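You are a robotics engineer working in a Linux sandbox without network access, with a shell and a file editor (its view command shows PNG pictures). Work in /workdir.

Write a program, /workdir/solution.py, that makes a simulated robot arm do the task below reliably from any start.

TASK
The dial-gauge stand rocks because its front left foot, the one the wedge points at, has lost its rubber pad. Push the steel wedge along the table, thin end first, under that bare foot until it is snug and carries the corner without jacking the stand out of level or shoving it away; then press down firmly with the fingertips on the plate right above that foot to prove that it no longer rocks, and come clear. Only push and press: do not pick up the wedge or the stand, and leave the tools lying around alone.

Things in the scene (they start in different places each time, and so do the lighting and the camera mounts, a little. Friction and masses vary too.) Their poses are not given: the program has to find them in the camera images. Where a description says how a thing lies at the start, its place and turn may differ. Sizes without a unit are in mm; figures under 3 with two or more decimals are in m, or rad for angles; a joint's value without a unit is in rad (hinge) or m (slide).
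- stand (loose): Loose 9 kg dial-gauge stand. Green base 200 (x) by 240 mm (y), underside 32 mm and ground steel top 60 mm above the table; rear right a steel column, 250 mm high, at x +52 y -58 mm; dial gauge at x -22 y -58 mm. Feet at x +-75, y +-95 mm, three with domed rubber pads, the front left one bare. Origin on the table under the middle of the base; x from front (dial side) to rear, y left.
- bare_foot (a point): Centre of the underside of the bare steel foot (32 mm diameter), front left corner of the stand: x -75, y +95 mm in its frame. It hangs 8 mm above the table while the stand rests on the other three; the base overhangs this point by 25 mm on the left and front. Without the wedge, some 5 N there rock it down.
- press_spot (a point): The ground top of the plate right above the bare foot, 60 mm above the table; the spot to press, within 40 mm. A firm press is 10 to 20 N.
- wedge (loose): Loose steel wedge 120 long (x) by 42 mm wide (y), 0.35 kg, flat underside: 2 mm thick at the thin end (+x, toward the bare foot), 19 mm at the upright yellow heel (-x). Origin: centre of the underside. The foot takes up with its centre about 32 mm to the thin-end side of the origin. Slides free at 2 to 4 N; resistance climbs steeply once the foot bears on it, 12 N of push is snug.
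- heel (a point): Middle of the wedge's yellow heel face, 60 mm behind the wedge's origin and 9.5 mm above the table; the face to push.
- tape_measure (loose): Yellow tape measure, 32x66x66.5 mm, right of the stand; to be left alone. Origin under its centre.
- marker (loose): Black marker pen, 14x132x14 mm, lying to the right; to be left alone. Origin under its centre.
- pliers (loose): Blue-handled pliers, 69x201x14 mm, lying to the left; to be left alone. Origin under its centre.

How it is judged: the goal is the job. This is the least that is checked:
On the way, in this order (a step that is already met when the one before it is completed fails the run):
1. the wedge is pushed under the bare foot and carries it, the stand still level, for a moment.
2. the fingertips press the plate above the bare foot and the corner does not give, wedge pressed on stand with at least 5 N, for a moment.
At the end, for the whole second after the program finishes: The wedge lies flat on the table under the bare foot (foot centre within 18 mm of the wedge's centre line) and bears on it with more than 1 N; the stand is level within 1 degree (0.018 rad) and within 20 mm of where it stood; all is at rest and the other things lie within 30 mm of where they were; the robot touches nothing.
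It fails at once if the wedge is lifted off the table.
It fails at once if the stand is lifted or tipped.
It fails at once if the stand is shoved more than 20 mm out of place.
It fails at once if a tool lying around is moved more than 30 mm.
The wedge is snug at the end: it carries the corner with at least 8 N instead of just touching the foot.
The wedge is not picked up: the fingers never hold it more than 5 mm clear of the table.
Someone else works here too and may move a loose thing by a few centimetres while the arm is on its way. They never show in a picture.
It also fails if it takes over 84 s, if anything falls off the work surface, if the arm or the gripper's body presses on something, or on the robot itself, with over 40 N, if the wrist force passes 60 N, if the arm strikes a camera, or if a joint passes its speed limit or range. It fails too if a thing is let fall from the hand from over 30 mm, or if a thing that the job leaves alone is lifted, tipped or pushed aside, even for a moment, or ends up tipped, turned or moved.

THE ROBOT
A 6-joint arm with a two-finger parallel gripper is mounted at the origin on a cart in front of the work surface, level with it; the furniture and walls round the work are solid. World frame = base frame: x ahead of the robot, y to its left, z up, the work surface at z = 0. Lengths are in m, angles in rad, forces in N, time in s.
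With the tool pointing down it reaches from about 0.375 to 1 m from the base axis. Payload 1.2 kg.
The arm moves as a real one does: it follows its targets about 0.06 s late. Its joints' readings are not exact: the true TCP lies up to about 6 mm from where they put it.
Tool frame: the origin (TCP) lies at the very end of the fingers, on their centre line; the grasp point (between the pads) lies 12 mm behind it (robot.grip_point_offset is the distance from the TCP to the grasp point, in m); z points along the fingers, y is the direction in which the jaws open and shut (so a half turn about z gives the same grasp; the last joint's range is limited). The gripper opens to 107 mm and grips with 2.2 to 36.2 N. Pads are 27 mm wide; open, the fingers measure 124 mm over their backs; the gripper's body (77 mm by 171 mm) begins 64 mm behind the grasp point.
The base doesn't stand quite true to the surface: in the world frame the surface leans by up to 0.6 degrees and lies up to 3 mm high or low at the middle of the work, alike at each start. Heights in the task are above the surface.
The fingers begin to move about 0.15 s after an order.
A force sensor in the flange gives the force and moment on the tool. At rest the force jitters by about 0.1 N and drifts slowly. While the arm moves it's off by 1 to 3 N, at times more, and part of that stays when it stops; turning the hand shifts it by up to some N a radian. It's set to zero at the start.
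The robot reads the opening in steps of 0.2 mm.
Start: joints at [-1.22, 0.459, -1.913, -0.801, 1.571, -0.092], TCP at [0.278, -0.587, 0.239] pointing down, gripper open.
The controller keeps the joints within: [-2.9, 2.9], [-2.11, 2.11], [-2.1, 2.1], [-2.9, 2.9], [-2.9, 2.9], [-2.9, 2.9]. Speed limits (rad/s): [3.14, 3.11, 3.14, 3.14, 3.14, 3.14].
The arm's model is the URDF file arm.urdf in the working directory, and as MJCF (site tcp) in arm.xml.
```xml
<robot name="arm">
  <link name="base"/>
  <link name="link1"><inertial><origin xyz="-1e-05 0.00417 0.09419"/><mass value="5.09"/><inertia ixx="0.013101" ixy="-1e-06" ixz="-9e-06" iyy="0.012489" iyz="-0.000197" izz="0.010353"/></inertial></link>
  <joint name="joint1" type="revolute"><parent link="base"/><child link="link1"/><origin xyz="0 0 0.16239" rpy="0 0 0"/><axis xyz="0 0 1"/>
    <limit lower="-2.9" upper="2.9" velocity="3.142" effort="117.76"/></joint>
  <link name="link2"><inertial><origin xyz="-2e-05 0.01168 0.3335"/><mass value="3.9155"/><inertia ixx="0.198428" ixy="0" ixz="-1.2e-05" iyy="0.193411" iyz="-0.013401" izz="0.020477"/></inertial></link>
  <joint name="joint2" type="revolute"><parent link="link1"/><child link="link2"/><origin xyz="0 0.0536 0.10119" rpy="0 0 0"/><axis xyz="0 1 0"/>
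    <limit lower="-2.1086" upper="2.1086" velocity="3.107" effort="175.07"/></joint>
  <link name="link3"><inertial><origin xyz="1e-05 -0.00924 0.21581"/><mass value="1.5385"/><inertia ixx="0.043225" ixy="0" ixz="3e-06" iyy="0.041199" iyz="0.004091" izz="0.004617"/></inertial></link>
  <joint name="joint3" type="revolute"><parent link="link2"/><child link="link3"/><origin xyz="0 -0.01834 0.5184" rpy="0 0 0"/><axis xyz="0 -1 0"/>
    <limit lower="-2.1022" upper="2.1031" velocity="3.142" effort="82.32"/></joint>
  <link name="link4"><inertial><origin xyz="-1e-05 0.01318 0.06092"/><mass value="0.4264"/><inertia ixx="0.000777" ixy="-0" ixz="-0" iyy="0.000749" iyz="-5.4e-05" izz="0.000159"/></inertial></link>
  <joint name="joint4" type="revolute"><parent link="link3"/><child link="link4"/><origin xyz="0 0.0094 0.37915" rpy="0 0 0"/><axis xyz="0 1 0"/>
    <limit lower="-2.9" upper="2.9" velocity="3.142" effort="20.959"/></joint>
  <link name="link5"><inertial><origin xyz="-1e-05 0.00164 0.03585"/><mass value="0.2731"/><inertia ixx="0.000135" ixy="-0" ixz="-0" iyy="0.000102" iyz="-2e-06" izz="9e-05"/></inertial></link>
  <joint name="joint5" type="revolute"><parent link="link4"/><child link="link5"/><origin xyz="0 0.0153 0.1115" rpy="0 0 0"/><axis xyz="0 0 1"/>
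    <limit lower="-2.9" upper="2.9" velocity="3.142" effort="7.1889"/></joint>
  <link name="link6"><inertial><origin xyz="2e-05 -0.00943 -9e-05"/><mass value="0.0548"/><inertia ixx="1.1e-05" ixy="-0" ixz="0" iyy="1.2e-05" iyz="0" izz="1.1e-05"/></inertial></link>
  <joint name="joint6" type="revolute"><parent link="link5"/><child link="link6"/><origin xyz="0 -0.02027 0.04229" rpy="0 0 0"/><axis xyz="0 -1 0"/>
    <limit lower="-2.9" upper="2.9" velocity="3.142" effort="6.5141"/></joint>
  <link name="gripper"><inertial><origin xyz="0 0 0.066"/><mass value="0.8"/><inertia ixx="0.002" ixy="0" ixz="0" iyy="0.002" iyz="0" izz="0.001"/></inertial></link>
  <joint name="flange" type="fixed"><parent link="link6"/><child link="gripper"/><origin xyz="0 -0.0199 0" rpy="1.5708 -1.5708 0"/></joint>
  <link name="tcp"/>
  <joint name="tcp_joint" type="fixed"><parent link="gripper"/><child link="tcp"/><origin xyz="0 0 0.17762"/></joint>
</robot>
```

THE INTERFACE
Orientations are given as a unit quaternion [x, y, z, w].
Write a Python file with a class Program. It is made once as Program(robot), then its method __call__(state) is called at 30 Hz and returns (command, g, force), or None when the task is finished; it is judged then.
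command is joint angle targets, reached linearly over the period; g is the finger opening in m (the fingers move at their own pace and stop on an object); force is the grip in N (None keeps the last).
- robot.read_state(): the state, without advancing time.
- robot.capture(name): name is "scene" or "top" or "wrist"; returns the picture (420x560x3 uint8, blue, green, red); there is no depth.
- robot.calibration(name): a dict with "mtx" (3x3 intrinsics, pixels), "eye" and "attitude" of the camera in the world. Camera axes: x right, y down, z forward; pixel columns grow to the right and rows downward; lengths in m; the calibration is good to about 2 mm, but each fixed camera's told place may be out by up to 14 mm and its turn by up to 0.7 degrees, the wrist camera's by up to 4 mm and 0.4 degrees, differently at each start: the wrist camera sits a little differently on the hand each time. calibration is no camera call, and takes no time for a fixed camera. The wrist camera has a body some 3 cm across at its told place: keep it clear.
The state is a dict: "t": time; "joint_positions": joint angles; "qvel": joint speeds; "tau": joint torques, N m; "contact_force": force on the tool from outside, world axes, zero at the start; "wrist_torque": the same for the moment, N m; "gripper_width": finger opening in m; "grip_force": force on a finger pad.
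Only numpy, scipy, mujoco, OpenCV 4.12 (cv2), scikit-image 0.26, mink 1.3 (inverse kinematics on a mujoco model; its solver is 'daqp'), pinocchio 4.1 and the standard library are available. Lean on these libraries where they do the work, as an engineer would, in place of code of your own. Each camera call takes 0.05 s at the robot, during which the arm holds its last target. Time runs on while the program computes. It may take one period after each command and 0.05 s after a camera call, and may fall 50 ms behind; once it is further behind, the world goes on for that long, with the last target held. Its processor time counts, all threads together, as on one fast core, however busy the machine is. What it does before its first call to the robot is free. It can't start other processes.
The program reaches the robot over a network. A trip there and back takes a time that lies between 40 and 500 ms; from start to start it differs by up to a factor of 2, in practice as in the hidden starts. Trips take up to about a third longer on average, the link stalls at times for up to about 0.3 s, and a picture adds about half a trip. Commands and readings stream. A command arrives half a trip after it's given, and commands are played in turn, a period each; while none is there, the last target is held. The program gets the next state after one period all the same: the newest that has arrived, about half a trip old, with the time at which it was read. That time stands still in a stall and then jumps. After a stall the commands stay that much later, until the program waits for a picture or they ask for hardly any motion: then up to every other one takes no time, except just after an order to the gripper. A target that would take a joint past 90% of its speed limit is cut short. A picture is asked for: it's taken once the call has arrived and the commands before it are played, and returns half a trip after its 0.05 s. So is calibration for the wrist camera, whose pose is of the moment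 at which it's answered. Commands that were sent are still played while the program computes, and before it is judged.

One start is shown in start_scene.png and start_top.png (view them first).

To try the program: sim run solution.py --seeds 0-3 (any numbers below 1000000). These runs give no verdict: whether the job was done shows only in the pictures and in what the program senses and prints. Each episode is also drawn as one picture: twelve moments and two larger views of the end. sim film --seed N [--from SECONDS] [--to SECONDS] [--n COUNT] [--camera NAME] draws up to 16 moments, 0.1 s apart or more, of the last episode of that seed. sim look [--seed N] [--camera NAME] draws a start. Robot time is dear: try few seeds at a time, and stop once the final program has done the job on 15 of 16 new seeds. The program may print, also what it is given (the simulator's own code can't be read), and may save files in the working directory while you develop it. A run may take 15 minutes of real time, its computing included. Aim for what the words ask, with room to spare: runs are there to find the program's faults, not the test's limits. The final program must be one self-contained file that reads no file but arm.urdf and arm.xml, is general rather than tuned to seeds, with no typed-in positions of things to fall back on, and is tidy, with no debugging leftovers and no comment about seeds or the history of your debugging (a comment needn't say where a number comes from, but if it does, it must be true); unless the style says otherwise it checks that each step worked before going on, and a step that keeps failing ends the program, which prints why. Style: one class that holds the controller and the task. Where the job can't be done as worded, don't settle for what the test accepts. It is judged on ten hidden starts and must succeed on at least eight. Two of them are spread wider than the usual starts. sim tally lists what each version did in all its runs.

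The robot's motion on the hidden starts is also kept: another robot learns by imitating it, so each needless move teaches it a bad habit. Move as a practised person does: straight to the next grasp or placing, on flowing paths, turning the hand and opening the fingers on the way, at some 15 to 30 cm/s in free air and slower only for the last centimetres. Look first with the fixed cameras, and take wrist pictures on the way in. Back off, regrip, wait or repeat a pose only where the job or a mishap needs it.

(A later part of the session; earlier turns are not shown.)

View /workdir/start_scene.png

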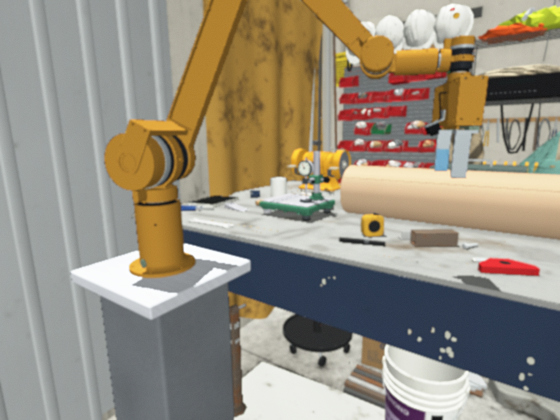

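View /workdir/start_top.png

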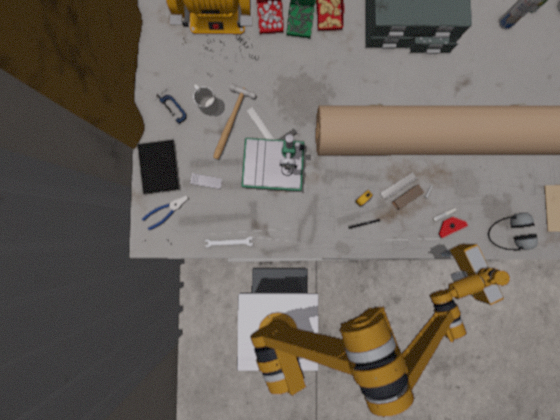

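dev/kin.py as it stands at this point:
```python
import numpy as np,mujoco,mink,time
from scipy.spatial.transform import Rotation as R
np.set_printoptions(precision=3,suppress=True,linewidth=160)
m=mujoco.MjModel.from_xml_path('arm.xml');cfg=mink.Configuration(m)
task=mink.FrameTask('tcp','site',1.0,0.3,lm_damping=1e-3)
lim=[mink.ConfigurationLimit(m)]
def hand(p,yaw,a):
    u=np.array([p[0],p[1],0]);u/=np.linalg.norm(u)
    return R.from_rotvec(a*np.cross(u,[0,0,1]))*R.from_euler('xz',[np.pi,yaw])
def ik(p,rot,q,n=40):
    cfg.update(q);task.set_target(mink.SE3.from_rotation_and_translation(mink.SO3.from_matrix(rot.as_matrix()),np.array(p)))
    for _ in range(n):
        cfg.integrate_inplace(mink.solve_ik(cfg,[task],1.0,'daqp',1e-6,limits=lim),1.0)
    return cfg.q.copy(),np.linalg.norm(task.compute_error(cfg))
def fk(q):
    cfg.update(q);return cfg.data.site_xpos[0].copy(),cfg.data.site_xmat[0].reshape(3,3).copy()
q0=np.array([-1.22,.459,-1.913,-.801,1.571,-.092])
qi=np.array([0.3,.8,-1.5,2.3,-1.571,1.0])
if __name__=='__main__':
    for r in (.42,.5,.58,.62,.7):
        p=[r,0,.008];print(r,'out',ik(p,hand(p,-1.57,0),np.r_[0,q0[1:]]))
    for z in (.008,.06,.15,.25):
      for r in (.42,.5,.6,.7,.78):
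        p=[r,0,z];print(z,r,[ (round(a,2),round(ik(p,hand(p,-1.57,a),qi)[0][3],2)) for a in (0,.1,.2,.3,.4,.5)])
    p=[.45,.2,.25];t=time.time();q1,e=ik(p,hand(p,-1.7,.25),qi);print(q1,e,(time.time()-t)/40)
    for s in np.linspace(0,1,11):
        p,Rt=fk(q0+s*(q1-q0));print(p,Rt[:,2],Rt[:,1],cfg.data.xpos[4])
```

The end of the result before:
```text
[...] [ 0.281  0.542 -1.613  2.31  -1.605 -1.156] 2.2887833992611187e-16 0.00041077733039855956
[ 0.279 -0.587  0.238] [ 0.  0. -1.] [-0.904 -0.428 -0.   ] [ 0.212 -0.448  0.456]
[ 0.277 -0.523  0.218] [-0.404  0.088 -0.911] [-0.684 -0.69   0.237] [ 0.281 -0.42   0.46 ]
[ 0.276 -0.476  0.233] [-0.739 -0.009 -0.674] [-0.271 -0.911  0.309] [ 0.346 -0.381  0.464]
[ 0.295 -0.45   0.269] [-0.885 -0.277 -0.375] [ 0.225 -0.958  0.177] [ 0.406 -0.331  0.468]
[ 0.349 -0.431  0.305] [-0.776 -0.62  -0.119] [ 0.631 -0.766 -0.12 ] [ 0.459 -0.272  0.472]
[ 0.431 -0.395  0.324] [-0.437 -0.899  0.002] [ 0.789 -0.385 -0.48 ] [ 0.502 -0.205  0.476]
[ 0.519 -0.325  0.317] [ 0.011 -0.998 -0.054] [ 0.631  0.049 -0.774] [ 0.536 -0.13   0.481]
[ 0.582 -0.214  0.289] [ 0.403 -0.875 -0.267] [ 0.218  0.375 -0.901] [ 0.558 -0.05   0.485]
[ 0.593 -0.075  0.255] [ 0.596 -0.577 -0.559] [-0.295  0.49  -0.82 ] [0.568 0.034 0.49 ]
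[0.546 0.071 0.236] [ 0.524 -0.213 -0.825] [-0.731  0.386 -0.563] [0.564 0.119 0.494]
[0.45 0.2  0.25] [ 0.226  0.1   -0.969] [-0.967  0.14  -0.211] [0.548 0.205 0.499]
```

```bash
cd /workdir; cat > dev/explore.py <<'E'
import numpy as np, cv2, mujoco, mink, pickle, time
from scipy.spatial.transform import Rotation as R
DT=1/30
def rot2(a): return np.array([[np.cos(a),-np.sin(a)],[np.sin(a),np.cos(a)]])
def hand(p,yaw):
    r=np.hypot(p[0],p[1])
    a=np.logaddexp(0,25*(1.8*(r-.6)+1.3*p[2]))/25
    return R.from_rotvec(a*np.array([p[1],-p[0],0])/r)*R.from_euler('xz',[np.pi,yaw])
class Program:
    def __init__(s,robot):
        s.r=robot; s.m=mujoco.MjModel.from_xml_path('arm.xml'); s.cfg=mink.Configuration(s.m)
        s.pose=mink.FrameTask('tcp','site',1.0,0.3); s.pos=mink.FrameTask('tcp','site',1.0,0.0)
        s.post=mink.PostureTask(s.m,np.array([0,0,0,1,1,1.])); s.lim=[mink.ConfigurationLimit(s.m)]
        s.gen=None; s.g=.107; s.log=[]; s.pics=[]
    def solve(s,tasks,q,n):
        s.cfg.update(q)
        for _ in range(n): s.cfg.integrate_inplace(mink.solve_ik(s.cfg,tasks,1.0,'daqp',1e-6,limits=s.lim),1.0)
        return s.cfg.q.copy()
    def ik(s,p,yaw,q,n=2):
        s.pose.set_target(mink.SE3.from_rotation_and_translation(mink.SO3.from_matrix(hand(p,yaw).as_matrix()),np.array(p)))
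        return s.solve([s.pose],q,n)
    def fk(s,q):
        s.cfg.update(q);return s.cfg.data.site_xpos[0].copy()
    def pic(s,n):
        im=s.r.capture(n);c=s.r.calibration(n);st=s.r.read_state();s.pics.append((n,im,c,st,s.q.copy()));return im,c
    def __call__(s,st):
        s.st=st
        if s.gen is None: s.q=st['joint_positions'].copy(); s.gen=s.task()
        try: next(s.gen)
        except StopIteration:
            pickle.dump((s.pics,s.log),open('/workdir/dev/ex_%d.pkl'%(time.time()*1000),'wb'));return None
        s.log.append((st,s.q.copy()))
        return s.q,s.g,10.
    def move(s,p,yaw,T):
        p0,y0=s.p,s.yaw;n=int(T/DT)
        for i in range(1,n+1):
            u=(1-np.cos(np.pi*i/n))/2
            s.p=p0+u*(p-p0);s.yaw=y0+u*(yaw-y0);s.q=s.ik(s.p,s.yaw,s.q);yield
        for _ in range(5): yield
    def task(s):
        im,c=s.pic('top');im=im.astype(np.float32)
        Rc=R.from_quat(c['attitude']).as_matrix()
        H=c['mtx']@Rc.T@np.c_[[.003,0,0],[0,.003,0],np.array([.22,-.5,.055])-c['eye']]
        r=cv2.warpPerspective(im,H,(221,334),flags=cv2.INTER_LINEAR|cv2.WARP_INVERSE_MAP)
        g=(r[...,1]-(r[...,0]*0.3+r[...,2]*0.7))/(r.sum(2)/3+20)
        m=(g>0.07).astype(np.uint8)
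        n,l,st,_=cv2.connectedComponentsWithStats(cv2.dilate(m,np.ones((5,5))))
        k=1+np.argmax(st[1:,4]);pts=np.argwhere((l==k)&(m>0))[:,::-1].astype(np.float32)
        (cx,cy),(w,h),a=cv2.minAreaRect(pts)
        if a>45:a-=90
        o=np.array([0.22+cx*.003,-0.5+cy*.003]);yaw=np.radians(a);f=o+rot2(yaw)@[-.075,.095]
        print(o,a,w*3,h*3)
        yaw-=np.pi/2;d=rot2(yaw)[:,0]
        p1=np.r_[f-.10*d,.2];p1[:2]-=.04*p1[:2]/np.linalg.norm(p1[:2])
        q0=s.q.copy();p0=s.fk(q0);q1=s.ik(p1,yaw,np.array([.3,.6,-1.6,2.3,-1.57,-1.2]),12);print(q1)
        cyl=lambda p:np.array([np.hypot(p[0],p[1]),np.arctan2(p[1],p[0]),p[2]])
        c0,c1=cyl(p0),cyl(p1);n=int(5/DT)
        for i in range(1,n+1):
            u=(1-np.cos(np.pi*i/n))/2
            r,az,z=c0+u*(c1-c0);z+=.17*np.sin(np.pi*u)
            s.pos.set_target(mink.SE3.from_translation(np.array([r*np.cos(az),r*np.sin(az),z])))
            s.post.set_target(q0+u*(q1-q0));s.q=s.solve([s.pos,s.post],s.q,2);yield
        s.p,s.yaw=p1,yaw
        for _ in range(5): yield
        s.pic('wrist');s.pic('top')
        s.g=.02
        yield from s.move(np.r_[f-.21*d,.06],yaw,1.3)
        s.pic('wrist');s.pic('top');s.pic('scene')
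E
sim run dev/explore.py --seeds 1,20,25 || sim run dev/explore.py --seeds 1; ls pics dev
```

```text
seed 1: ran (10.09 s)
  peaks (forces smoothed over 0.04 s; joint_speed as a share of its limit): {'wrist_N': 1.2, 'joint_speed': 0.32}
  printed:
    [ 6.29588257e-01 -1.47064209e-04] 12.52880573272705 204.34851837158203 240.46742248535156
    [ 0.20186951  0.69535168 -1.53082946  2.397507   -1.58187291 -1.58710784]
seed 20: ran (9.66 s)
  peaks (forces smoothed over 0.04 s; joint_speed as a share of its limit): {'wrist_N': 3.33, 'joint_speed': 0.32}
  printed:
    [ 0.53544566 -0.16721893] -1.1457595825195312 237.37250518798828 205.81883239746094
    [-0.07923985  0.62242082 -1.7244772   2.35646796 -1.57208775 -1.63003675]
seed 25: ran (10.12 s)
  peaks (forces smoothed over 0.04 s; joint_speed as a share of its limit): {'wrist_N': 0.93, 'joint_speed': 0.32}
  printed:
    [ 0.505311   -0.17470119] -6.340187072753906 238.53211212158203 199.10803985595703
    [-0.08559883  0.6072819  -1.75852383  2.34111723 -1.57160115 -1.54573949]
seed 1 drawn, picture: /workdir/pics/film_5_1.png
seed 20 drawn, picture: /workdir/pics/film_5_20.png
seed 25 drawn, picture: /workdir/pics/film_5_25.png
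3 run
dev:
a.py
ex_1799217296319.pkl
ex_1799217297927.pkl
ex_1799217298861.pkl
explore.py
kin.py
probe.py
probe_1799216623687.pkl
probe_1799216623996.pkl
top
topdet.py

pics:
film_5_1.png
film_5_20.png
film_5_25.png
look_1.png
look_2.png
look_3.png
look_4.png
look_5.png
look_6.png
look_7.png
look_8.png
```

```bash
cd /workdir; python -c "
import cv2,numpy as np,pickle,glob
rows=[]
for f in sorted(glob.glob('dev/ex_*.pkl')):
    P,L=pickle.load(open(f,'rb'))
    rows.append(np.hstack([P[i][1] for i in (1,3,4)]))
cv2.imwrite('m.png',np.vstack(rows))
"
```

View /workdir/m.png

View /workdir/pics/film_5_1.png

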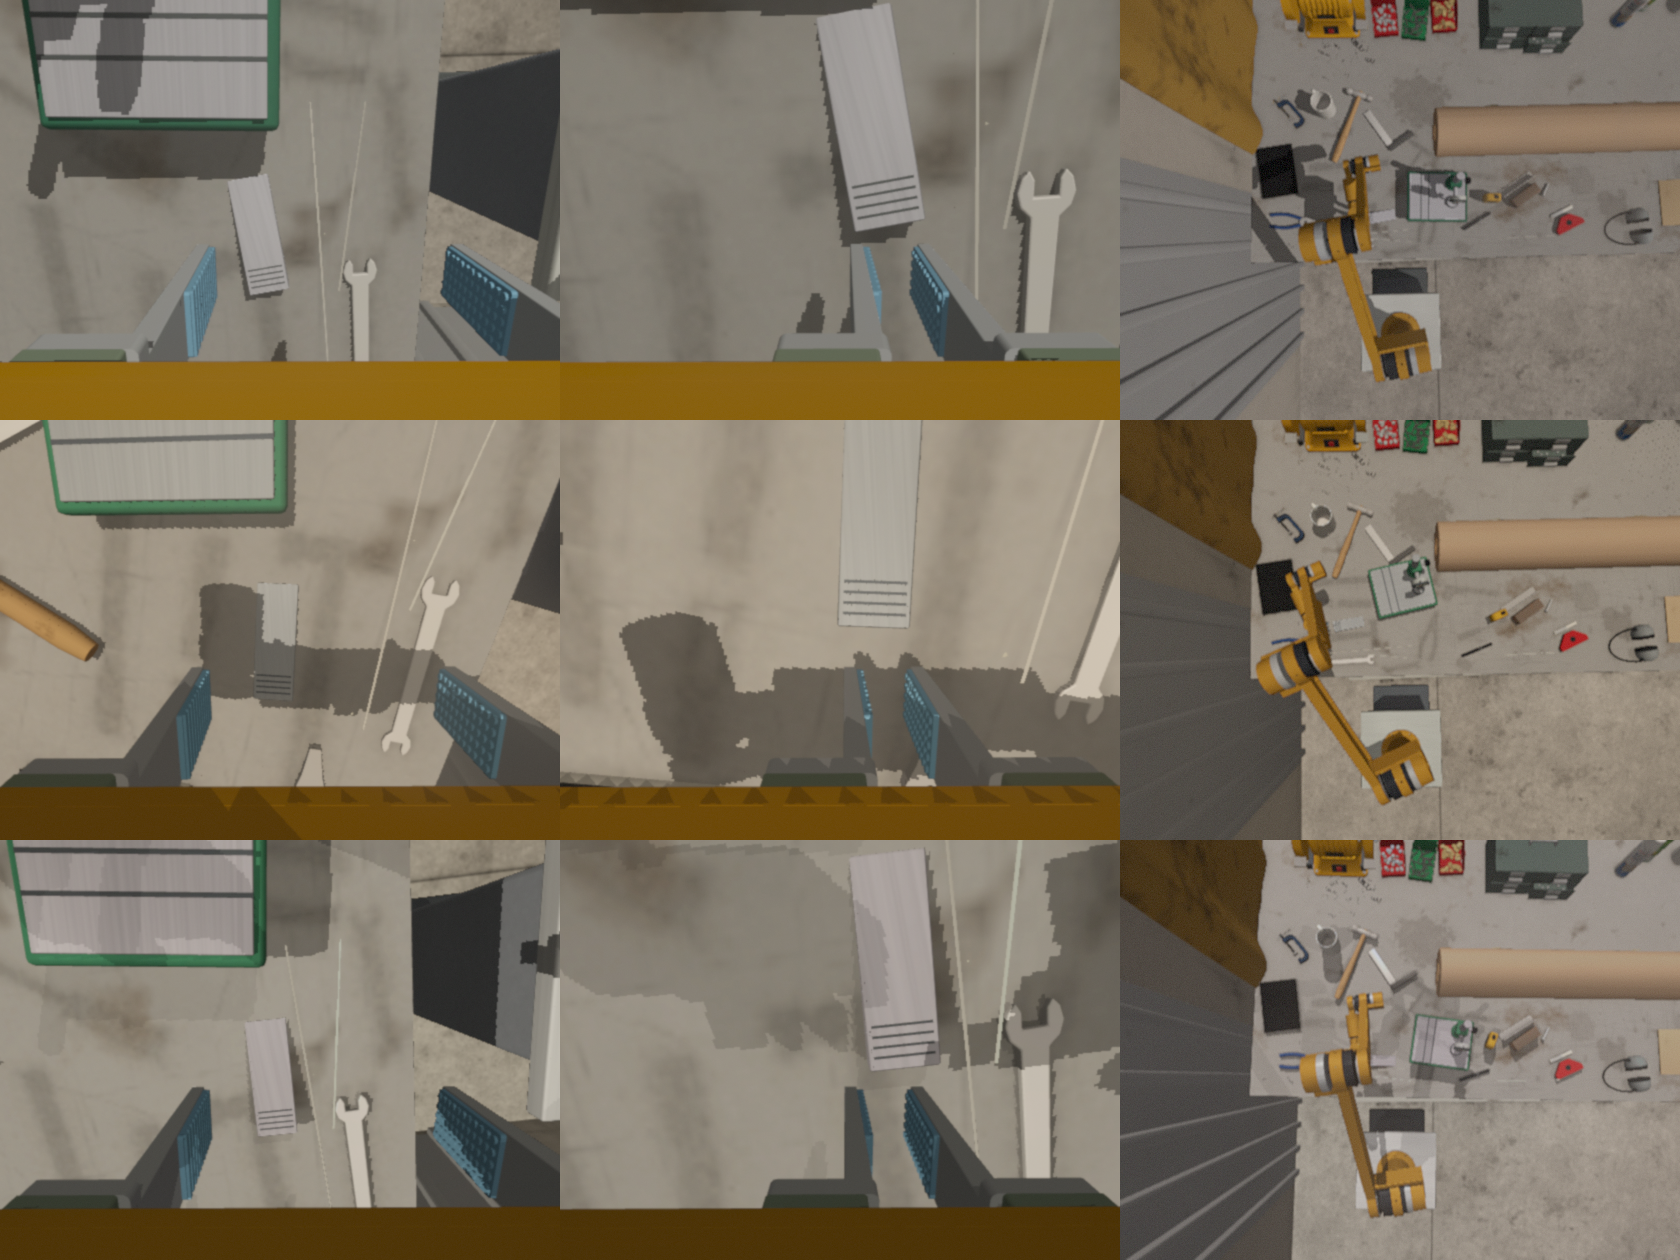

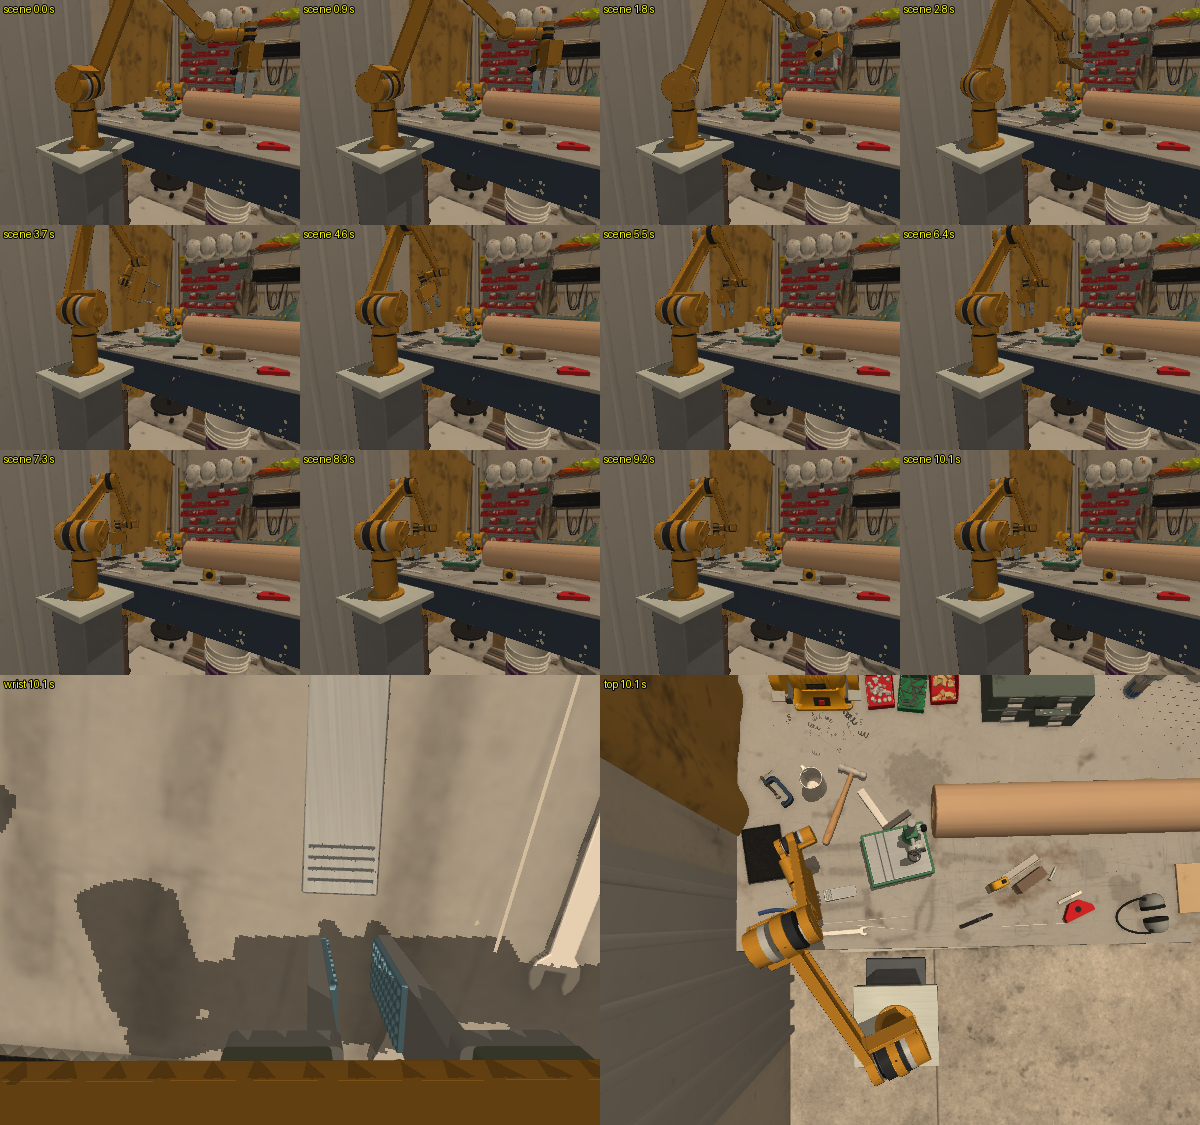

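```bash
cd /workdir; python -c "
import cv2,numpy as np,pickle,glob
rows=[]
Z=lambda a,f:cv2.resize(a,None,fx=f,fy=f,interpolation=cv2.INTER_CUBIC)
for f,(x,y),(u,v) in zip(sorted(glob.glob('dev/ex_*.pkl')),[(220,80),(220,40),(210,70)],[(270,160),(260,140),(280,160)]):
    P,L=pickle.load(open(f,'rb'))
    rows.append(np.hstack([Z(P[1][1][y:y+80,x:x+80],6),Z(P[3][1][v:v+120,u:u+120],4),Z(P[1][1][235:355,160:240],4),Z(P[1][1][235:355,420:540],4)]))
cv2.imwrite('m.png',np.vstack(rows))
"
```

View /workdir/m.png

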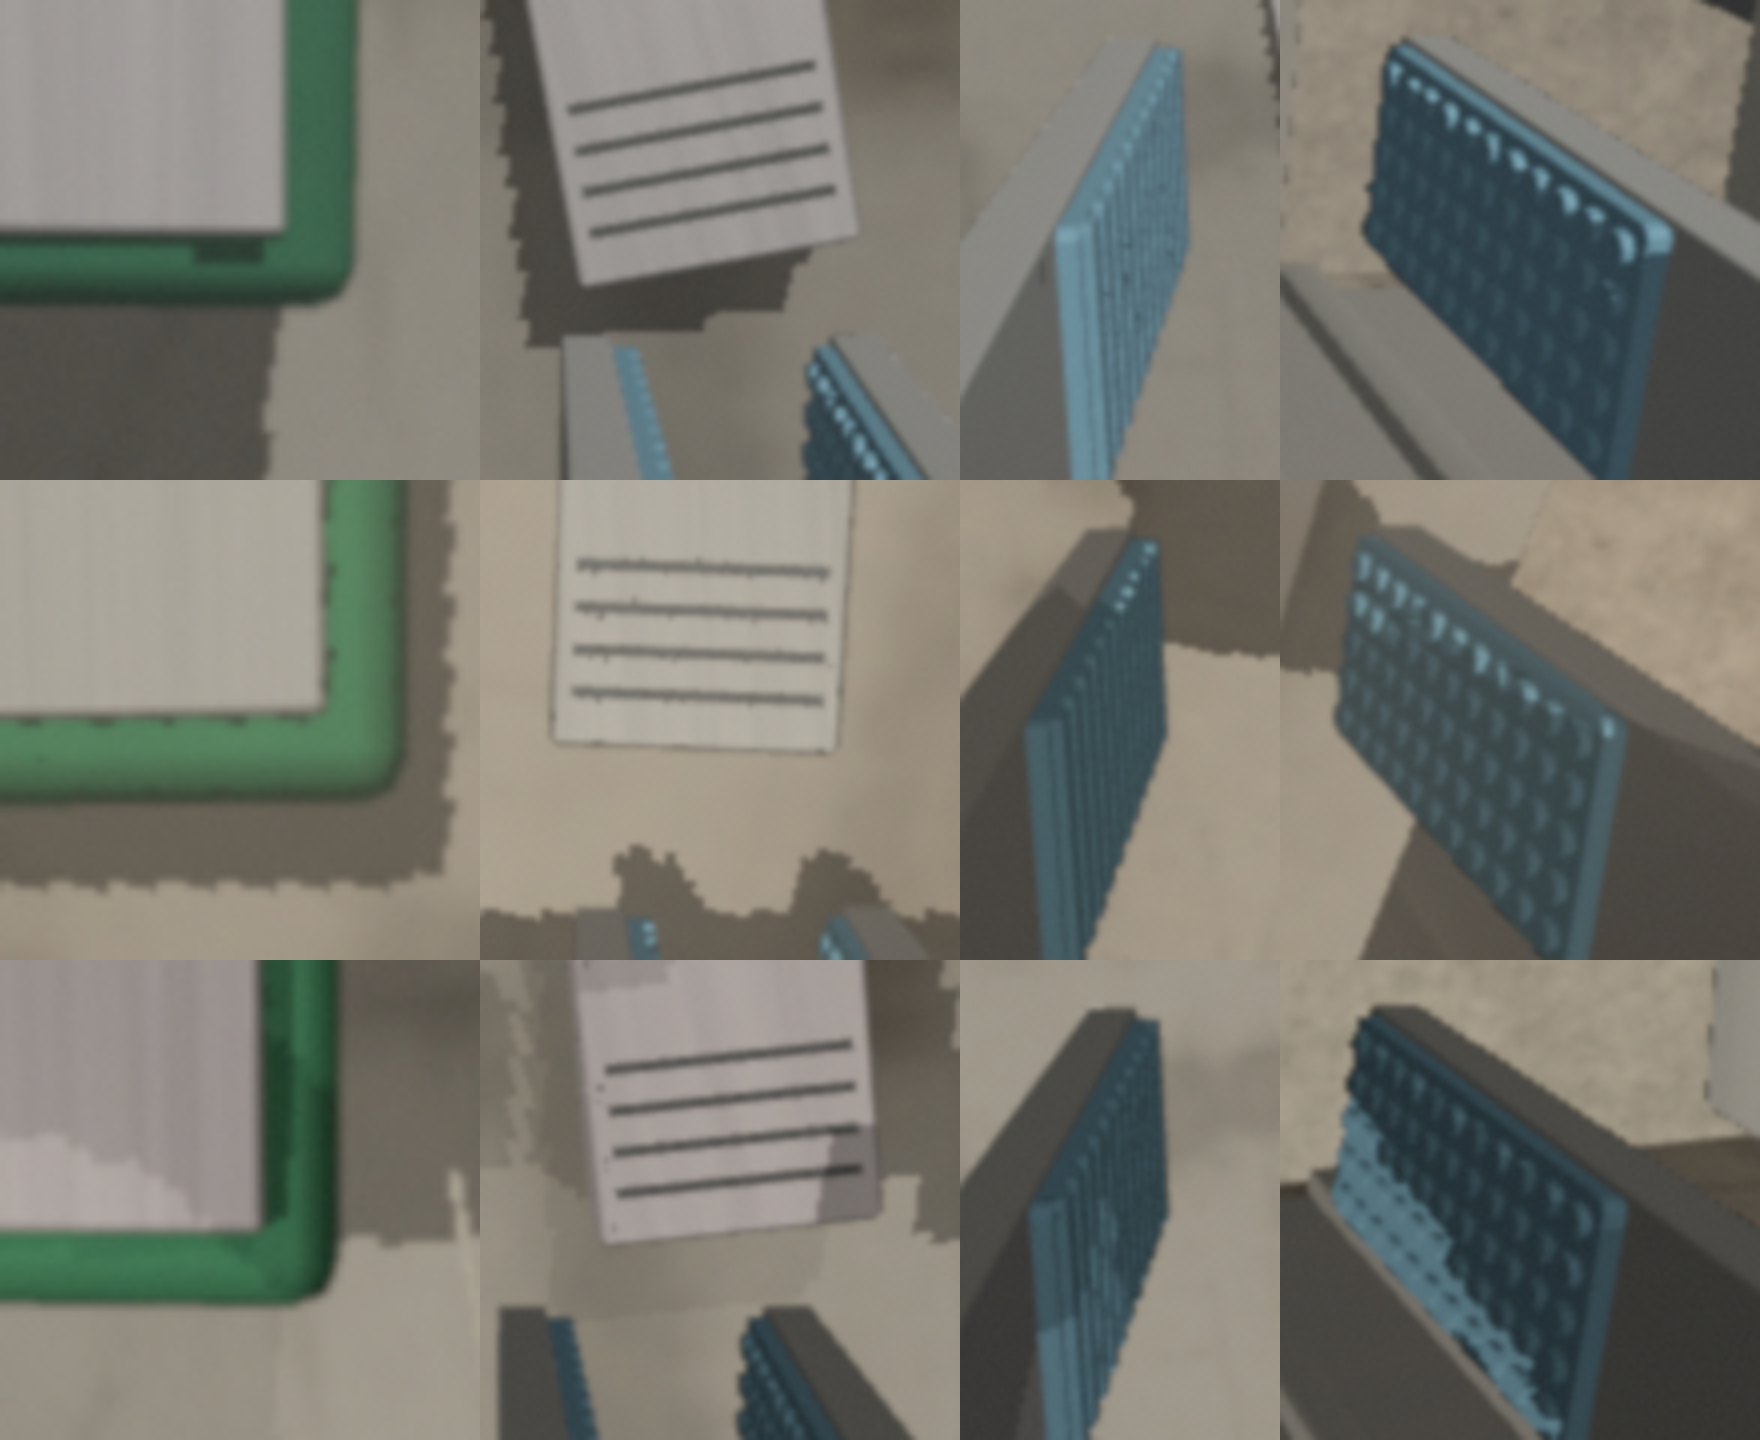

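```bash
cd /workdir; cat > dev/vis.py <<'E'
import cv2, numpy as np
from scipy.optimize import minimize
from scipy.spatial.transform import Rotation
cv2.setNumThreads(1)
def turn(a):
    c,s=np.cos(a),np.sin(a); return np.array([[c,-s,0],[s,c,0],[0,0,1]])
def place(pose,pts): return np.asarray(pts)@turn(pose[3]).T+pose[:3]
def wedge_top(x): return 0.0105-x*17/120
def line(a,b,n):
    a,b=np.array(a,float),np.array(b,float)
    d=(b-a)[:2]/np.linalg.norm((b-a)[:2])
    return np.c_[a+np.linspace(.04,.96,n)[:,None]*(b-a),np.tile([-d[1],d[0],0],(n,1))]
def outline(c,step):
    return np.vstack([line(a,b,int(np.linalg.norm(np.subtract(a,b))/step)) for a,b in zip(c,c[1:]+c[:1])])
GX=-0.06+np.array([.007,.013,.019,.025]);GH=.018
PLATE=outline([(x*.092,y*.112,.06) for x,y in((1,1),(-1,1),(-1,-1),(1,-1))],.004)
WEDGE=outline([(x*.06,y*.021,wedge_top(x*.06)) for x,y in((1,1),(-1,1),(-1,-1),(1,-1))],.002)
GROOVES=np.vstack([line((x,-GH,wedge_top(x)),(x,GH,wedge_top(x)),14) for x in GX])
class View:
    def __init__(s,im,K,eye,rot):
        s.im=im.astype(np.float32);s.P=K@rot.T;s.eye=eye
    def project(s,p):
        h=(p-s.eye)@s.P.T;return h[:,:2]/h[:,2:]
    def flat(s,f,pose,half,res):
        n=np.round(np.array(half)/res).astype(int);T=turn(pose[3])
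        H=s.P@np.c_[T[:,:2]*res,place(pose,[*(-n*res),0])-s.eye]
        return cv2.warpPerspective(f,H,tuple(2*n+1),flags=cv2.INTER_LINEAR|cv2.WARP_INVERSE_MAP)
    def search(s,f,pattern,size,guess,height,reach,turns,res,method):
        k=int(size/res);flat=s.flat(f,guess+[0,0,height,0],np.add(reach,k*res),res)
        g=np.mgrid[-k:k+1,-k:k+1][::-1]*res;best=(-np.inf,)
        for a in turns:
            t=pattern(*np.tensordot(turn(-a)[:2,:2],g,1)).astype(np.float32)
            _,v,_,at=cv2.minMaxLoc(m:=cv2.matchTemplate(flat,t,method))
            if v>best[0]: best=(v,a,(np.array(at)-(np.array(m.shape[::-1])-1)/2)*res)
        return np.r_[place(guess,[*best[2],0]),guess[3]+best[1]],best[0]
    def sample(s,f,uv):
        return cv2.remap(f,uv.astype(np.float32)[None],None,cv2.INTER_CUBIC)[0]
    def fit(s,pose,edges,lines=None,free_z=True):
        im=cv2.GaussianBlur(s.im,(0,0),.7)
        gr=np.sqrt((cv2.Sobel(im,-1,1,0,scale=.25)**2+cv2.Sobel(im,-1,0,1,scale=.25)**2).sum(2))
        norm=cv2.GaussianBlur(gr,(0,0),2.5)+3
        M=edges if lines is None else np.vstack([edges,lines]);isl=np.arange(len(M))>=len(edges)
        uv=s.project(place(pose,M[:,:3]));ok=((uv>4)&(uv<np.array(im.shape[1::-1])-5)).all(1)
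        M,isl,uv=M[ok],isl[ok],uv[ok]
        n=s.project(place(pose,M[:,:3]+1e-3*M[:,3:]))-uv;n/=np.linalg.norm(n,axis=1)[:,None];n[isl]*=1.8
        w=1/s.sample(norm,uv)
        sc=np.array([1e-3,1e-3,3e-3*free_z,.015])
        def resp(d):
            uv=s.project(place(pose+d*sc,M[:,:3]))
            a,b,c=s.sample(im,np.vstack([uv+n,uv-n,uv])).reshape(3,-1,3)
            return np.where(isl,(a+b-2*c).sum(1)/3**.5/2,np.linalg.norm(a-b,axis=1))/s.sample(norm,uv)
        r=minimize(lambda d:-resp(d).mean(),np.zeros(4),method='Nelder-Mead',options=dict(initial_simplex=np.vstack([np.zeros(4),np.eye(4)]),xatol=.03,fatol=1e-3))
        v=resp(r.x)
        return pose+r.x*sc,(v[~isl].mean(),v[isl].mean() if isl.any() else 0,r.nfev)
def rim(x,y):
    d=np.maximum(abs(x)-.096,abs(y)-.116)
    t=np.exp(-(d/.005)**2)-.45*np.exp(-(d/.011)**2);return t/np.maximum(t,0).sum()
def grooves(x,y):
    return -np.exp(-((x[...,None]+GX.mean()-GX)/.0011)**2).sum(-1)*np.clip((GH-abs(y))/.001+.5,0,1)
def find_stand(v,guess,reach,spread,free_z):
    b,g,r=cv2.split(v.im);f=np.clip((g-.3*b-.7*r)/(g+20),0,.25)
    p,sc=v.search(f,rim,.165,guess,.057,reach,np.arange(-spread,spread+.01,.05),.004,cv2.TM_CCORR)
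    p2,s2=v.fit(p,PLATE,free_z=free_z);return p,sc,p2,s2
def find_wedge(v,guess,reach,spread):
    l=np.log(v.im.mean(2)+10)
    g=np.r_[place(guess,[GX.mean(),0,0]),guess[3]]
    f=v.im.mean(2);f=np.log((f+10)/(cv2.morphologyEx(f,cv2.MORPH_CLOSE,np.ones((7,7)))+10))
    f=f+np.random.default_rng(0).normal(0,.02,f.shape).astype(np.float32)
    p,sc=v.search(f,grooves,.024,g,wedge_top(GX.mean()),reach,np.arange(-spread,spread+.01,.05),.001,cv2.TM_CCOEFF_NORMED)
    p=np.r_[place(p,[-GX.mean(),0,0]),p[3]]
    p2,s2=v.fit(p,WEDGE,GROOVES);return p,sc,p2,s2
def view(im,c): return View(im,c['mtx'],c['eye'],Rotation.from_quat(c['attitude']).as_matrix())
E
cat > dev/t1.py <<'E'
import sys;sys.path.insert(0,'dev')
from vis import *
import pickle,glob,time
from kin import fk
np.set_printoptions(precision=4,suppress=True,linewidth=200)
out=[];out2=[]
for f in sorted(glob.glob('dev/ex_*.pkl')):
    P,L=pickle.load(open(f,'rb'));print(f)
    for i in (0,2,4):
        t=time.time();r=find_stand(view(*P[i][1:3]),np.array([.55,0,0,0.]),(.2,.35),.8,False);print('top',r,time.time()-t)
    v=view(*P[1][1:3]);t=time.time();r=find_stand(v,r[2],(.07,.07),.3,True);print('wr',r,time.time()-t);S=r[2]
    out2.append(v.flat(v.im,S+[0,0,.06,0],(.11,.13),.0004)[300:])
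    g=np.r_[place(S,[-.075,.245,0]),S[3]-np.pi/2]
    t=time.time();r=find_wedge(v,g,(.09,.11),.7);print('w1',r,time.time()-t)
    v=view(*P[3][1:3]);t=time.time();r=find_wedge(v,r[2],(.05,.05),.3);print('w2',r,time.time()-t)
    W=r[2]
    xs,ys=np.meshgrid(np.arange(-.07,.07,.0002),np.arange(-.03,.03,.0002))
    uv=v.project(place(W,np.c_[xs.ravel(),ys.ravel(),wedge_top(xs.ravel())])).reshape(*xs.shape,2).astype(np.float32)
    im=cv2.remap(v.im,uv,None,cv2.INTER_CUBIC)
    pr=im[100:200].mean((0,2));from scipy.signal import find_peaks
    print('grooves',xs[0][find_peaks(-pr,prominence=15)[0]]+.06)
    for x in (50,650):im[::6,x]=(0,0,255)
    for y in (45,255,60,240):im[y,::6]=(0,0,255)
    out.append(im)
    for i in (1,3):
        p,Rt=fk(P[i][3]['joint_positions']);c=P[i][2];print(Rt.T@(c['eye']-p),p-fk(P[i][4])[0],P[i][3]['contact_force'])
a=np.vstack(out);b=np.vstack(out2);a=np.vstack([a,np.zeros((len(b)-len(a),700,3))])
cv2.imwrite('m.png',np.hstack([a,b]).clip(0,255).astype(np.uint8))
E
python dev/t1.py
```

View /workdir/m.png

```text
dev/ex_1799217296319.pkl
top (array([ 0.538, -0.172,  0.   ,  0.   ]), 0.10033153742551804, array([ 0.5357, -0.17  ,  0.    , -0.0225]), (np.float32(1.5012302), 0, 76)) 0.14422011375427246
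top (array([ 0.538, -0.172,  0.   , -0.05 ]), 0.060599103569984436, array([ 0.537 , -0.1711,  0.    , -0.0331]), (np.float32(1.0984621), 0, 73)) 0.10164761543273926
top (array([ 0.538, -0.172,  0.   , -0.05 ]), 0.10248784720897675, array([ 0.5366, -0.1699,  0.    , -0.0278]), (np.float32(1.6081705), 0, 79)) 0.10238909721374512
wr (array([ 0.5409, -0.158 ,  0.    , -0.0278]), 0.08970656991004944, array([ 0.5395, -0.1569,  0.0036, -0.0258]), (np.float32(0.8235653), 0, 93)) 0.0652763843536377
w1 (array([ 0.4639,  0.061 ,  0.0036, -1.3966]), 0.43464037775993347, array([ 0.4638,  0.0611,  0.0041, -1.4338]), (np.float32(0.34574518), np.float32(0.7850378), 96)) 0.16268563270568848
w2 (array([ 0.471 ,  0.0692,  0.0041, -1.3838]), 0.8790333867073059, array([ 0.4691,  0.0698, -0.0008, -1.4013]), (np.float32(1.7358198), np.float32(1.2784255), 125)) 0.09720230102539062
grooves [-0.0026  0.007   0.013   0.019   0.0252]
[ 0.0685 -0.024  -0.1577] [ 0.     -0.     -0.0001] [2.4512 0.2894 0.652 ]
[ 0.0685 -0.024  -0.1577] [0.0001 0.0001 0.0001] [2.6319 0.1914 0.3153]
dev/ex_1799217297927.pkl
top (array([0.63, 0.  , 0.  , 0.2 ]), 0.14045915007591248, array([ 0.6287, -0.0002,  0.    ,  0.2244]), (np.float32(1.3655964), 0, 74)) 0.11218571662902832
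top (array([0.63, 0.  , 0.  , 0.2 ]), 0.13168755173683167, array([0.6289, 0.0001, 0.    , 0.2264]), (np.float32(1.3701565), 0, 78)) 0.08538341522216797
top (array([0.63, 0.  , 0.  , 0.2 ]), 0.13923077285289764, array([ 0.6287, -0.0002,  0.    ,  0.224 ]), (np.float32(1.365866), 0, 81)) 0.08141016960144043
wr (array([ 0.6488, -0.0161,  0.    ,  0.224 ]), 0.08114214986562729, array([ 0.6506, -0.0181,  0.0014,  0.2239]), (np.float32(1.9541181), 0, 133)) 0.07372474670410156
w1 (array([ 0.509 ,  0.2021,  0.0014, -1.3969]), 0.8324153423309326, array([ 0.5092,  0.2038, -0.0032, -1.4064]), (np.float32(0.88317996), np.float32(1.1549155), 102)) 0.1400437355041504
w2 (array([ 0.5084,  0.2026, -0.0032, -1.4064]), 0.8700231909751892, array([ 0.5092,  0.2025, -0.0018, -1.3809]), (np.float32(1.5453357), np.float32(1.2182084), 71)) 0.06447958946228027
grooves [-0.0008  0.0068  0.013   0.019   0.0252]
[ 0.0685 -0.024  -0.1577] [-0.0001  0.0002 -0.    ] [-0.8119 -0.9476  0.6373]
[ 0.0685 -0.024  -0.1577] [0.0001 0.0001 0.0002] [-0.3736 -0.6511  0.3835]
dev/ex_1799217298861.pkl
top (array([ 0.506, -0.176,  0.   , -0.1  ]), 0.09567995369434357, array([ 0.5059, -0.1756,  0.    , -0.1032]), (np.float32(1.3890388), 0, 63)) 0.0883939266204834
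top (array([ 0.506, -0.172,  0.   , -0.1  ]), 0.05767296254634857, array([ 0.5067, -0.1736,  0.    , -0.0963]), (np.float32(1.2808691), 0, 82)) 0.08551859855651855
top (array([ 0.506, -0.176,  0.   , -0.1  ]), 0.0941893681883812, array([ 0.5057, -0.1756,  0.    , -0.1045]), (np.float32(1.3350414), 0, 72)) 0.08476114273071289
wr (array([ 0.526 , -0.1737,  0.    , -0.1045]), 0.0924673080444336, array([ 0.5252, -0.1757,  0.003 , -0.1191]), (np.float32(1.8913395), 0, 122)) 0.06056928634643555
w1 (array([ 0.4448,  0.0668,  0.003 , -1.5899]), 0.8170079588890076, array([ 0.4476,  0.0705, -0.0046, -1.5734]), (np.float32(1.8066143), np.float32(1.2888346), 107)) 0.12427210807800293
w2 (array([ 0.4466,  0.0705, -0.0046, -1.5734]), 0.8983685374259949, array([ 0.4468,  0.07  , -0.0027, -1.5737]), (np.float32(1.769162), np.float32(1.2969017), 73)) 0.0745234489440918
grooves [0.007  0.013  0.019  0.0252]
[ 0.0685 -0.024  -0.1577] [-0.      0.0001 -0.0001] [-0.3048  0.4961  0.5703]
[ 0.0685 -0.024  -0.1577] [ 0.0002 -0.0002  0.0004] [-0.2865  0.6432  0.8139]
/workdir/dev/vis.py:51: RuntimeWarning: invalid value encountered in divide
  return np.where(isl,(a+b-2*c).sum(1)/3**.5/2,np.linalg.norm(a-b,axis=1))/s.sample(norm,uv)
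```

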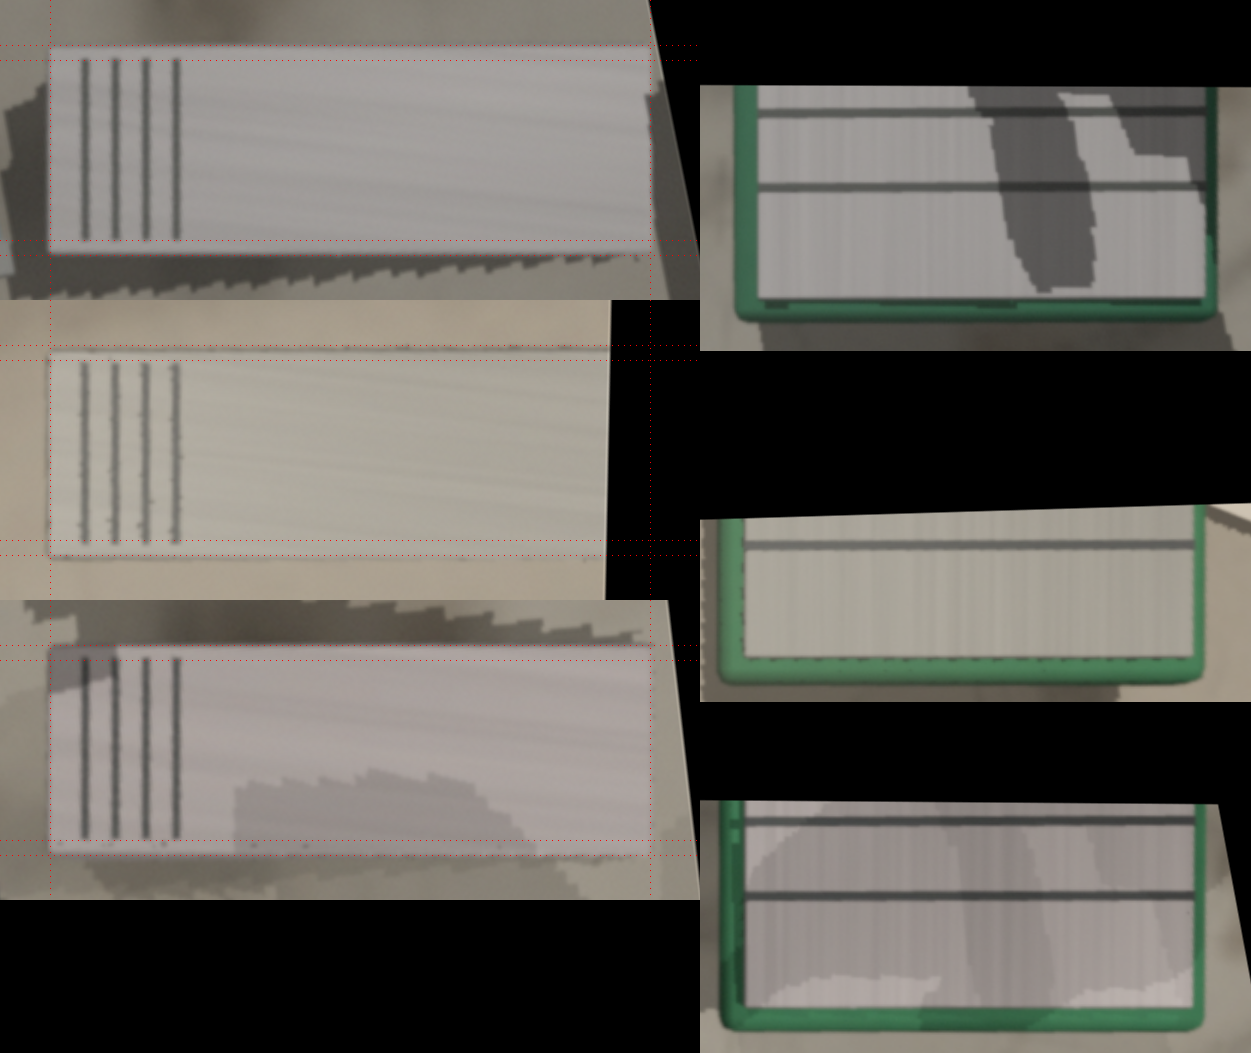

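```bash
cd /workdir; cat > dev/t2.py <<'E'
import sys;sys.path.insert(0,'dev')
from vis import *
import pickle,glob,time
out=[]
for f,W in zip(sorted(glob.glob('dev/ex_*.pkl')),[[ 0.4691,  0.0698, -0.0008, -1.4013],[ 0.5092,  0.2025, -0.0018, -1.3809],[ 0.4468,  0.07  , -0.0027, -1.5737]]):
    P,L=pickle.load(open(f,'rb'));v=view(*P[1][1:3])
    f=v.im.mean(2);f=np.log((f+10)/(cv2.morphologyEx(f,cv2.MORPH_CLOSE,np.ones((7,7)))+10))
    W=np.array(W)+[0,0,.017,0]
    out.append(np.hstack([v.flat(v.im,W,(.1,.04),.00025),v.flat(cv2.merge([255+f*400]*3),W,(.1,.04),.00025)]))
cv2.imwrite('m.png',np.vstack(out).clip(0,255).astype(np.uint8))
E
python dev/t2.py
```

View /workdir/m.png

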